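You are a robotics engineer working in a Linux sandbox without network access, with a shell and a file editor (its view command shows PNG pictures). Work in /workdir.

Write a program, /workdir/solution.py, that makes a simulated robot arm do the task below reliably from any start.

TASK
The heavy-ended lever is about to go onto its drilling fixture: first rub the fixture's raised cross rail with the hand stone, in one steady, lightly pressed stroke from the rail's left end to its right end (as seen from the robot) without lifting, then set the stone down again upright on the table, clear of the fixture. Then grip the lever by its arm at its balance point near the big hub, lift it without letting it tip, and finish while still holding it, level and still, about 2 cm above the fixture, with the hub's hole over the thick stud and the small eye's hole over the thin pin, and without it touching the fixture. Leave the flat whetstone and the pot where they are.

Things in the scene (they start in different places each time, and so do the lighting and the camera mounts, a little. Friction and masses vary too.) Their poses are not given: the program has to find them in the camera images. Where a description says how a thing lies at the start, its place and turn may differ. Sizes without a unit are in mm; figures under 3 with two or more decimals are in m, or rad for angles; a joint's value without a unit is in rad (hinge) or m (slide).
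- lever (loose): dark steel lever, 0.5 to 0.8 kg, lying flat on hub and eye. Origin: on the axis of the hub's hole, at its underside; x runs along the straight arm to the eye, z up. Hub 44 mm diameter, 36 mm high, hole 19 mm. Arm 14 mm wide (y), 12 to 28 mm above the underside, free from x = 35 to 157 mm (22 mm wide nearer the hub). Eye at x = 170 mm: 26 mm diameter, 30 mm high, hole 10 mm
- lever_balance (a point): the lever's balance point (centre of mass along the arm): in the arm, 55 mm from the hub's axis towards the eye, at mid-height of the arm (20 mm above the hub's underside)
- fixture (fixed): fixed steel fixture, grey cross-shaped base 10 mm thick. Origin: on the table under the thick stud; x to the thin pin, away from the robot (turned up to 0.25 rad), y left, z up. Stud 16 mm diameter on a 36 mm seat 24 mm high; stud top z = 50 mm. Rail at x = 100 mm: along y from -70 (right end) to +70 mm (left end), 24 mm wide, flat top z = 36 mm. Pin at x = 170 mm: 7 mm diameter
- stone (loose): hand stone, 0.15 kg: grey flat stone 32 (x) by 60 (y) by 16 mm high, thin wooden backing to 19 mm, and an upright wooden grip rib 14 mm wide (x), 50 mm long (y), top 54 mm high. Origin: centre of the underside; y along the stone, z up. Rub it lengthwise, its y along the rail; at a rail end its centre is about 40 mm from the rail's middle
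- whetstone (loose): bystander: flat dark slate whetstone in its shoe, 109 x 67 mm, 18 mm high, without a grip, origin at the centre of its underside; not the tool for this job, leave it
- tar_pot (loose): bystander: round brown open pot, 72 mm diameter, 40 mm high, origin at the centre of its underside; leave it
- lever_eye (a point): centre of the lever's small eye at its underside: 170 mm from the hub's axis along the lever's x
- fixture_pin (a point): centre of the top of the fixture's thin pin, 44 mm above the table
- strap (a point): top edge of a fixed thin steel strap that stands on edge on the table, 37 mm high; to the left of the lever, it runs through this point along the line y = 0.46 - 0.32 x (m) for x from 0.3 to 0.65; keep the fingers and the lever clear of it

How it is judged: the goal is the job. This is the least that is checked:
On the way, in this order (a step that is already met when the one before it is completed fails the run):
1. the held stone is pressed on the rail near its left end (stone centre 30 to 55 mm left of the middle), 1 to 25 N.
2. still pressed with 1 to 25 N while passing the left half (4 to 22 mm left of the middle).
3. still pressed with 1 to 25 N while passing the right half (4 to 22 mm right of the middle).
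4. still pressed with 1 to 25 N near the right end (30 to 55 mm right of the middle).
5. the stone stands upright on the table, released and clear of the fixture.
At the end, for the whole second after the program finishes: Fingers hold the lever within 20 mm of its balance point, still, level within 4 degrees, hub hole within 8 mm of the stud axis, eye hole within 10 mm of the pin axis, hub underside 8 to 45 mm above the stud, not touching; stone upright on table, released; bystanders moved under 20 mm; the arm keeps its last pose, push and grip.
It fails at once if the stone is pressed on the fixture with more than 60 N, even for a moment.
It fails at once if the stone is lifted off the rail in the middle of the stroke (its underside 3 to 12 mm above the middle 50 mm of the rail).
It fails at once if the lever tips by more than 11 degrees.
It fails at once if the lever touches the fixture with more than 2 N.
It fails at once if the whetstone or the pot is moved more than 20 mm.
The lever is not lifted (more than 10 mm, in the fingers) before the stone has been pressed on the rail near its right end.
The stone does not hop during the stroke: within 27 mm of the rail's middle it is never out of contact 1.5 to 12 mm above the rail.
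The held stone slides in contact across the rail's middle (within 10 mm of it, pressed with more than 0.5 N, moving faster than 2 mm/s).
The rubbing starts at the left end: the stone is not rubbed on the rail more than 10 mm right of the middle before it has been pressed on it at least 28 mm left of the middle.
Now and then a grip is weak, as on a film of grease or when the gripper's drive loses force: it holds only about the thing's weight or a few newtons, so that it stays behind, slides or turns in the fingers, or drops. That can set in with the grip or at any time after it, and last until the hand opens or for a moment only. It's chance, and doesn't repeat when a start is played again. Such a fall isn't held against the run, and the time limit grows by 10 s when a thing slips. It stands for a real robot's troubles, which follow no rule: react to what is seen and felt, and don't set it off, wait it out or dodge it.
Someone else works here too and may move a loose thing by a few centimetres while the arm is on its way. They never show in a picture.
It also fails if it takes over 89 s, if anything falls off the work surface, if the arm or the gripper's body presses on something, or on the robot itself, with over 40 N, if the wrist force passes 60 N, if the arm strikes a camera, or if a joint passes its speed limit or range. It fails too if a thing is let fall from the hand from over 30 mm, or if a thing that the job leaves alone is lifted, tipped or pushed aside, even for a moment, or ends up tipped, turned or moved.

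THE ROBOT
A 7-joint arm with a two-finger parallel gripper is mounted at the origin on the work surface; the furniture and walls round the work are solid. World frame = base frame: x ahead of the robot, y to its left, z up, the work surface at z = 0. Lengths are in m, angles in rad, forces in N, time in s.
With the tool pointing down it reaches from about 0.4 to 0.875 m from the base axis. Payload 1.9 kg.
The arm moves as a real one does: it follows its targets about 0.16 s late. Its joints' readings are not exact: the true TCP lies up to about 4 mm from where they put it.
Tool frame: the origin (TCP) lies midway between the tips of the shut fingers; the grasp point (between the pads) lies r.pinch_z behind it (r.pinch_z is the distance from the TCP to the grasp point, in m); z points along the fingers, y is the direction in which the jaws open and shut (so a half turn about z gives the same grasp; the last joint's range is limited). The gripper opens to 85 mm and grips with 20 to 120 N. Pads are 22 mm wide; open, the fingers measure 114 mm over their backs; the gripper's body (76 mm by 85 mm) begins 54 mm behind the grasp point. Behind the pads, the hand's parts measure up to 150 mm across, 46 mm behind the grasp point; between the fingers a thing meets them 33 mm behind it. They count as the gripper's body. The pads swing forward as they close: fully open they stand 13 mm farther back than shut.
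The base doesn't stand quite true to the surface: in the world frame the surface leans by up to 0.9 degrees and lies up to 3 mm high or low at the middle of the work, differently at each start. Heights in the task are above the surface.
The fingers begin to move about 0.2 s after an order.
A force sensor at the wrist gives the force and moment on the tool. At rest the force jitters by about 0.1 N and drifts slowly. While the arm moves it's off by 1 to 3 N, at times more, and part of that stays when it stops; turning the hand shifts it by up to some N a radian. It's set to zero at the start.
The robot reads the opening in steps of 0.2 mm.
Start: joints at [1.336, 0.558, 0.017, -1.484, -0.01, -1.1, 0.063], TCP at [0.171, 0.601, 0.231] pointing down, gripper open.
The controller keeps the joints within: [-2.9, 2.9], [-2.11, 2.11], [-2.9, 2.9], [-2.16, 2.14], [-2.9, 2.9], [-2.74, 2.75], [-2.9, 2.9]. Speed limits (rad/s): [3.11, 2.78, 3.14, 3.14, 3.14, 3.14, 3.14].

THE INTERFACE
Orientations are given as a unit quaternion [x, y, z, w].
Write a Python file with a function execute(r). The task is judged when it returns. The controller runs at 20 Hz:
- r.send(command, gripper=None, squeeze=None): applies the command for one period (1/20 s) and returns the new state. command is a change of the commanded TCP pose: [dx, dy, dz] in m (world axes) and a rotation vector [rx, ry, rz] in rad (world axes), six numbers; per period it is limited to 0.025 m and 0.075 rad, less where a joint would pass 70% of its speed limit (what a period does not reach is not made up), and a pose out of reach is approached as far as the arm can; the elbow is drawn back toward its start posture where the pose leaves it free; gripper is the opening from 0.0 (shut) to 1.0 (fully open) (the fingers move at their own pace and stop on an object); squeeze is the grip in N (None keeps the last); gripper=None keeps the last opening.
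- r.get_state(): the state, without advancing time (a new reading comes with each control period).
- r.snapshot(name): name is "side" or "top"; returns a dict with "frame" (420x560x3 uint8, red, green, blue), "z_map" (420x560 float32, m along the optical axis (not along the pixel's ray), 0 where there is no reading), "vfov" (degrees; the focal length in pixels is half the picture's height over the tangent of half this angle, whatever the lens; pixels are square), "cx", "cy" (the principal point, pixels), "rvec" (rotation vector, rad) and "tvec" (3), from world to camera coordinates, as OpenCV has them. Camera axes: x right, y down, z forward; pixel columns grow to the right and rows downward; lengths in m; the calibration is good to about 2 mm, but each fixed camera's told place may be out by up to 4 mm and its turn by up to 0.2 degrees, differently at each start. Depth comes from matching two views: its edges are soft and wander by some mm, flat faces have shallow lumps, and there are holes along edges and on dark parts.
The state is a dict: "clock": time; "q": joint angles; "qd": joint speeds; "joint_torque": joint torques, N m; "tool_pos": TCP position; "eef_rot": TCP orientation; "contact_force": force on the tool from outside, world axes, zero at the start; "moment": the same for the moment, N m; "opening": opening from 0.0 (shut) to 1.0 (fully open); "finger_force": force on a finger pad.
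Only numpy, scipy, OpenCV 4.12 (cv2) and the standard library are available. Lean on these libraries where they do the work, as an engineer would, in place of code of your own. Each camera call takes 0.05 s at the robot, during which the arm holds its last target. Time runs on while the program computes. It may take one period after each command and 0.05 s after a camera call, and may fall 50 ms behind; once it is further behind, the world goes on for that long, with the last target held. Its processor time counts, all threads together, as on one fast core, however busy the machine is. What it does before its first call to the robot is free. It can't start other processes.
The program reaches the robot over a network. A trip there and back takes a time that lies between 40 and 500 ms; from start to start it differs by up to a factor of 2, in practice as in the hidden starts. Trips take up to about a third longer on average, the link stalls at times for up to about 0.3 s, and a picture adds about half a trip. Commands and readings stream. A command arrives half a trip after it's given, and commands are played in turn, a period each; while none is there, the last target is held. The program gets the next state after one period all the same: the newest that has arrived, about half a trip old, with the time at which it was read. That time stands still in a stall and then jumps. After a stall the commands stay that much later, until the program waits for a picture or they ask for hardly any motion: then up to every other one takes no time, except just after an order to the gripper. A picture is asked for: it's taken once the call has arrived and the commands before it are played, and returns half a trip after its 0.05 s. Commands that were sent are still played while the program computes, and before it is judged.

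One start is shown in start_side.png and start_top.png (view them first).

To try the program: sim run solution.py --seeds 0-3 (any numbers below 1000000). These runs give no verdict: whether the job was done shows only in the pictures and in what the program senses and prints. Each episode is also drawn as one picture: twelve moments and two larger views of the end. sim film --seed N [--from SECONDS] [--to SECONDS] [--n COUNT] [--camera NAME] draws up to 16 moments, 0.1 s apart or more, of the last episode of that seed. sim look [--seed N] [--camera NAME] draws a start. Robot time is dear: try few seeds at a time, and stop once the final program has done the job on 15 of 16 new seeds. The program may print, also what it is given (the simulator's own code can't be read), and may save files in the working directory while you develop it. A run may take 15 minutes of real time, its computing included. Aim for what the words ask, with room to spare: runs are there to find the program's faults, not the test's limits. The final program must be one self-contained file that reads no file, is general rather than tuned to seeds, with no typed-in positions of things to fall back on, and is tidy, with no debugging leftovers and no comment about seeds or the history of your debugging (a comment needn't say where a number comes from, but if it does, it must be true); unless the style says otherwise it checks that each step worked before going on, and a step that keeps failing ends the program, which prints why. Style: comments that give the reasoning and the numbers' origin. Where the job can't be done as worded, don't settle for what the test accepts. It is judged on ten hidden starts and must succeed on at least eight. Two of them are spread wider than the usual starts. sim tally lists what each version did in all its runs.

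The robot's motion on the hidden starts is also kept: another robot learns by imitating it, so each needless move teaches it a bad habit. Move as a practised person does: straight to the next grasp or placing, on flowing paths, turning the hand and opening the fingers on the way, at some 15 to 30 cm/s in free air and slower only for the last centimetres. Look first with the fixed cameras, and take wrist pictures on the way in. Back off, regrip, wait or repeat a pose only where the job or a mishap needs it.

View /workdir/start_side.png

View /workdir/start_top.png

```bash
cd /workdir; ls -la; sim --help; sim run --help; sim look --help; sim film --help; nproc; python3 -c "import numpy, scipy, cv2; print(numpy.__version__, scipy.__version__, cv2.__version__)"; python3 -c "import matplotlib"
```

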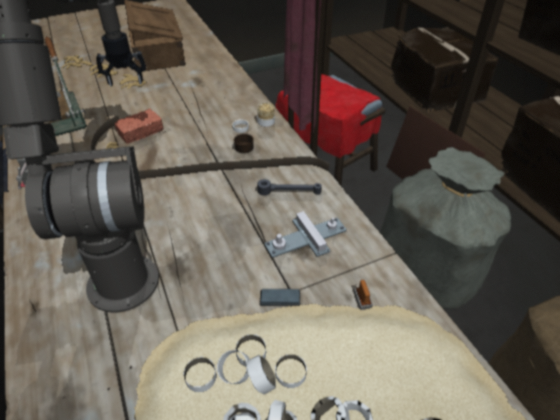

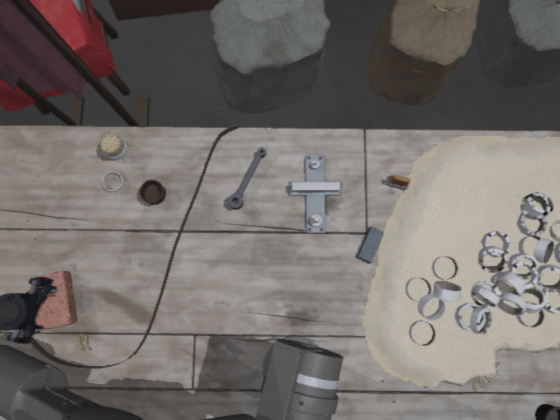

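```text
total 560
drwxr-xr-x  3 agent agent   4096 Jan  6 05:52 .
drwxr-xr-x 23 root  root    4096 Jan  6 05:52 ..
drwxr-xr-x  2 agent agent   4096 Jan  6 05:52 pics
-rw-r--r--  1 agent agent 291722 Jan  1  1970 start_side.png
-rw-r--r--  1 agent agent 264119 Jan  1  1970 start_top.png
usage: sim [-h] {run,look,film,tally} ...

positional arguments:
  {run,look,film,tally}

options:
  -h, --help            show this help message and exit
usage: sim run [-h] [--seeds SEEDS] [--film] program

positional arguments:
  program

options:
  -h, --help     show this help message and exit
  --seeds SEEDS
  --film
usage: sim look [-h] [--seed SEED] [--camera CAMERA]

options:
  -h, --help       show this help message and exit
  --seed SEED
  --camera CAMERA
usage: sim film [-h] [--seed SEED] [--from START] [--to STOP] [--n N]
                [--camera CAMERA]

options:
  -h, --help       show this help message and exit
  --seed SEED
  --from START
  --to STOP
  --n N
  --camera CAMERA
4
2.3.5 1.16.1 4.12.0
Traceback (most recent call last):
  File "<string>", line 1, in <module>
    import matplotlib
ModuleNotFoundError: No module named 'matplotlib'
```

```bash
cd /workdir; mkdir -p data; cat > grab.py <<'E'
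import numpy as np, pickle, time, os
def execute(r):
    print([a for a in dir(r) if not a.startswith('_')], r.pinch_z)
    s=r.get_state(); print(s)
    d={}
    for n in ('top','side','top','side'):
        d.setdefault(n,[]).append(r.snapshot(n)); print(n, r.get_state()['clock'])
    for n in d: print(n,{k:v for k,v in d[n][0].items() if k not in('frame','z_map')})
    d['state']=s
    k=len(os.listdir('/workdir/data'))
    pickle.dump(d,open('/workdir/data/s_%d.pkl'%int(time.time()*1000),'wb'))
E
sim run grab.py --seeds 0-0; ls data pics; sim tally
```

```text
seed 0: ran (2.53 s)
  peaks (forces smoothed over 0.04 s; joint_speed as a share of its limit): {'wrist_N': 0.02, 'joint_speed': 0.0}
  printed:
    ['Unreachable', 'get_state', 'pinch_z', 'send', 'snapshot'] 0.0187
    {'clock': 0.0, 'q': array([ 1.33618328,  0.55887728,  0.01742926, -1.48481679, -0.01020788,
           -1.09964336,  0.06263341]), 'qd': array([-0.00159954, -0.00077895, -0.00134171,  0.00046684,  0.00069828,
            0.00133591,  0.00039089]), 'joint_torque': array([-5.96633145e-02, -5.08243369e+01, -2.49512509e+00,  1.96652246e+01,
           -7.20490011e-01, -2.27101571e-02,  1.36883200e-02]), 'tool_pos': array([0.1712314 , 0.6007357 , 0.23040615]), 'eef_rot': array([ 7.98199212e-01,  6.02393001e-01, -6.77800099e-04,  4.80554780e-04]), 'contact_force': array([0., 0., 0.]), 'moment': array([-0.00203562, -0.00131672, -0.0030619 ]), 'finger_force': 0.0, 'opening': 1.0008196721311475}
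    top 0.2
    side 0.55
    top 0.8417
    side 1.1583
    top {'vfov': 49.17935972429988, 'cx': 278.09394145410323, 'cy': 208.37028657409695, 'rvec': array([ 2.13523145, -2.12770094,  0.17161035]), 'tvec': array([0.06201551, 0.48475438, 1.2940974 ])}
    side {'vfov': 49.22061444019077, 'cx': 281.51013897958524, 'cy': 202.78103623802875, 'rvec': array([ 2.25904616, -0.52782712,  0.20441103]), 'tvec': array([-0.40049378,  0.21027266,  1.1837708 ])}
1 run
data:
s_1799214768246.pkl

pics:
version 1, grab.py: 1 runs, on seeds 0; peak wrist force 0 N, highest fall 0 mm, largest shift of a thing to be left alone 0 mm
The program as it stands hasn't run.
```

```bash
cd /workdir; mv data/s_*.pkl data/seed0.pkl; cat > viz.py <<'E'
import numpy as np, pickle, cv2, sys
from scipy.spatial.transform import Rotation as R
def cloud(s):
    z=s['z_map']; f=210/np.tan(np.radians(s['vfov'])/2)
    v,u=np.mgrid[:420,:560]
    P=np.stack([(u-s['cx'])/f*z,(v-s['cy'])/f*z,z],-1)
    Rm=R.from_rotvec(s['rvec']).as_matrix()
    return (P-s['tvec'])@Rm, z>0
if __name__=='__main__':
    d=pickle.load(open(sys.argv[1],'rb'))
    for n,box in (('top',(200,120,440,290)),('side',(220,160,400,320))):
        s=d[n][0]; W,ok=cloud(s)
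        Rm=R.from_rotvec(s['rvec']).as_matrix(); print(n,-Rm.T@s['tvec'], np.abs(d[n][0]['z_map']-d[n][1]['z_map'])[ok].mean())
        h=cv2.applyColorMap(np.clip((W[...,2]+.01)/.07*255,0,255).astype(np.uint8),cv2.COLORMAP_TURBO); h[~ok]=0
        x0,y0,x1,y1=box
        im=np.vstack([s['frame'][y0:y1,x0:x1,::-1],h[y0:y1,x0:x1]])
        cv2.imwrite('v_%s.png'%n,cv2.resize(im,None,fx=4,fy=4,interpolation=cv2.INTER_NEAREST))
E
python3 viz.py data/seed0.pkl
```

View /workdir/v_top.png

View /workdir/v_side.png

```text
top [0.26280813 0.05504317 1.3569904 ] 0.03233379
side [ 0.06027515 -0.84185535  0.94528812] 0.0963335
```

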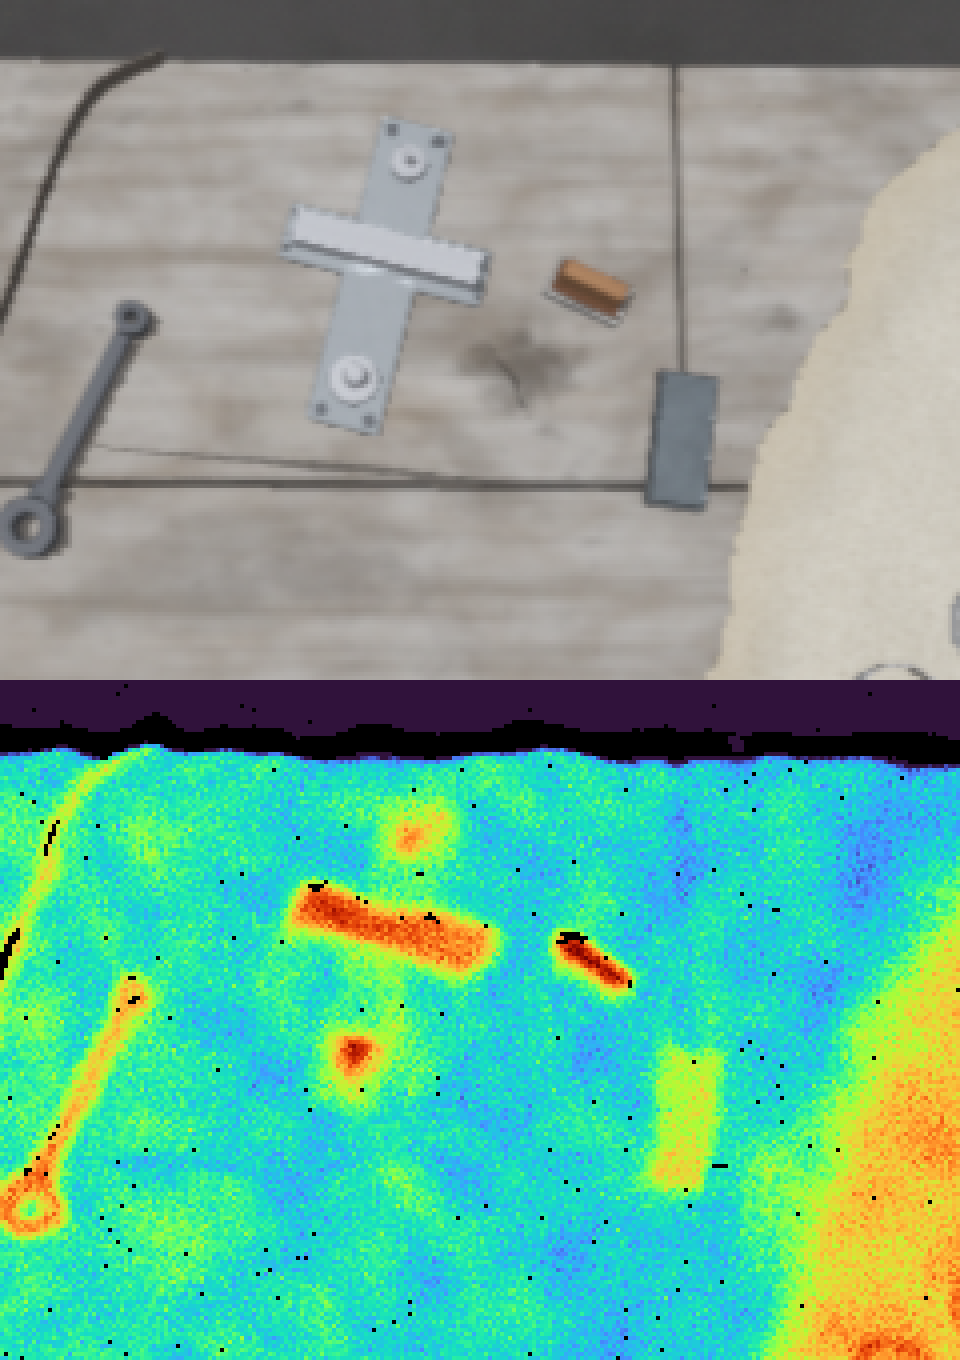

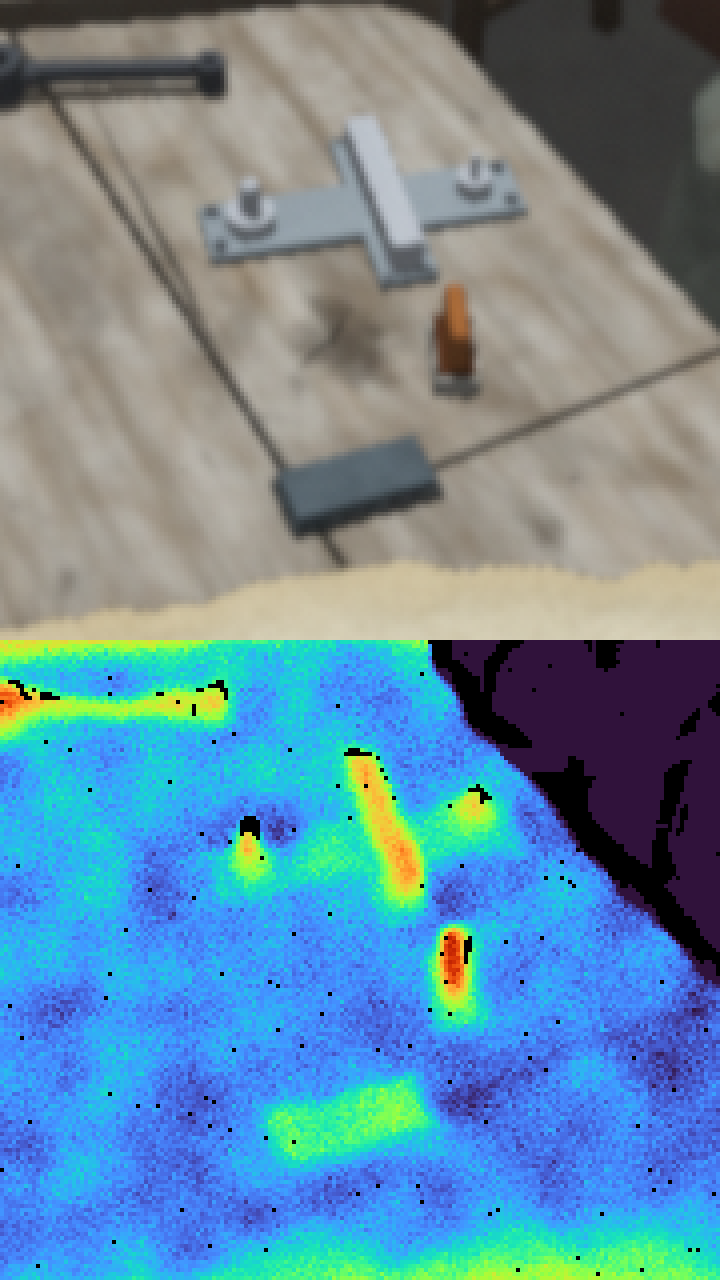

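```bash
cd /workdir; sed -i "s/^    print(\[a.*//; s/; print(s)//; s/('top','side','top','side')/('top','side')/; /for n in d: print/d" grab.py; sim run grab.py --seeds 1-11 | grep -v peaks | tr '\n' ' '; ls -tr data; sim look --seed 12; ls pics
```

```text
seed 1: ran (1.84 s)   printed:     top 0.1917     side 0.4417 seed 2: ran (1.86 s)   printed:     top 0.2417     side 0.475 seed 3: ran (1.85 s)   printed:     top 0.2083     side 0.4667 seed 4: ran (1.94 s)   printed:     top 0.25     side 0.5583 seed 5: ran (2.18 s)   printed:     top 0.45     side 0.7833 seed 6: ran (1.86 s)   printed:     top 0.175     side 0.4833 seed 7: ran (1.84 s)   printed:     top 0.1917     side 0.4667 seed 8: ran (1.86 s)   printed:     top 0.2083     side 0.4833 seed 9: ran (1.83 s)   printed:     top 0.1833     side 0.4583 seed 10: ran (1.99 s)   printed:     top 0.2583     side 0.6 seed 11: ran (2.04 s)   printed:     top 0.2833     side 0.6333 11 run seed0.pkl
s_1799214819283.pkl
s_1799214819674.pkl
s_1799214819783.pkl
s_1799214820519.pkl
s_1799214828849.pkl
s_1799214828887.pkl
s_1799214829080.pkl
s_1799214830340.pkl
s_1799214836835.pkl
s_1799214837245.pkl
s_1799214837375.pkl
picture: /workdir/pics/look_1.png
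look_1.png
```

```bash
cd /workdir; i=1; for f in data/s_*.pkl; do mv $f data/a$i.pkl; i=$((i+1)); done; mv data/seed0.pkl data/a0.pkl; cat > m.py <<'E'
import pickle,cv2,numpy as np
from scipy.spatial.transform import Rotation as R
for n,box in (('top',(90,90,450,310)),('side',(150,110,450,350))):
    ims=[]
    for i in range(12):
        s=pickle.load(open('data/a%d.pkl'%i,'rb'))[n][0]
        x0,y0,x1,y1=box
        ims.append(s['frame'][y0:y1,x0:x1,::-1])
        print(n,i,np.round(-R.from_rotvec(s['rvec']).as_matrix().T@s['tvec'],3),round(s['vfov'],2))
    im=np.vstack([np.hstack(ims[k:k+3]) for k in range(0,12,3)])
    cv2.imwrite('m_%s.png'%n,cv2.resize(im,None,fx=1.6,fy=1.6,interpolation=cv2.INTER_CUBIC))
E
python3 m.py
```

View /workdir/m_top.png

View /workdir/m_side.png

View /workdir/pics/look_1.png

```text
top 0 [0.263 0.055 1.357] 49.18
top 1 [0.244 0.042 1.368] 49.18
top 2 [0.282 0.056 1.354] 49.18
top 3 [0.246 0.034 1.377] 49.18
top 4 [0.278 0.057 1.353] 49.18
top 5 [0.264 0.031 1.382] 49.18
top 6 [0.241 0.036 1.377] 49.18
top 7 [0.257 0.048 1.347] 49.18
top 8 [0.246 0.063 1.369] 49.18
top 9 [0.25  0.055 1.376] 49.18
top 10 [0.267 0.044 1.385] 49.18
top 11 [0.234 0.059 1.344] 49.18
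side 0 [ 0.06  -0.842  0.945] 49.22
side 1 [ 0.045 -0.843  0.951] 49.22
side 2 [ 0.09  -0.828  0.978] 49.22
side 3 [ 0.08  -0.845  0.957] 49.22
side 4 [ 0.075 -0.824  0.982] 49.22
side 5 [ 0.074 -0.843  0.977] 49.22
side 6 [ 0.09  -0.851  0.945] 49.22
side 7 [ 0.056 -0.865  0.93 ] 49.22
side 8 [ 0.094 -0.824  0.968] 49.22
side 9 [ 0.089 -0.849  0.965] 49.22
side 10 [ 0.084 -0.821  0.949] 49.22
side 11 [ 0.059 -0.832  0.952] 49.22
```

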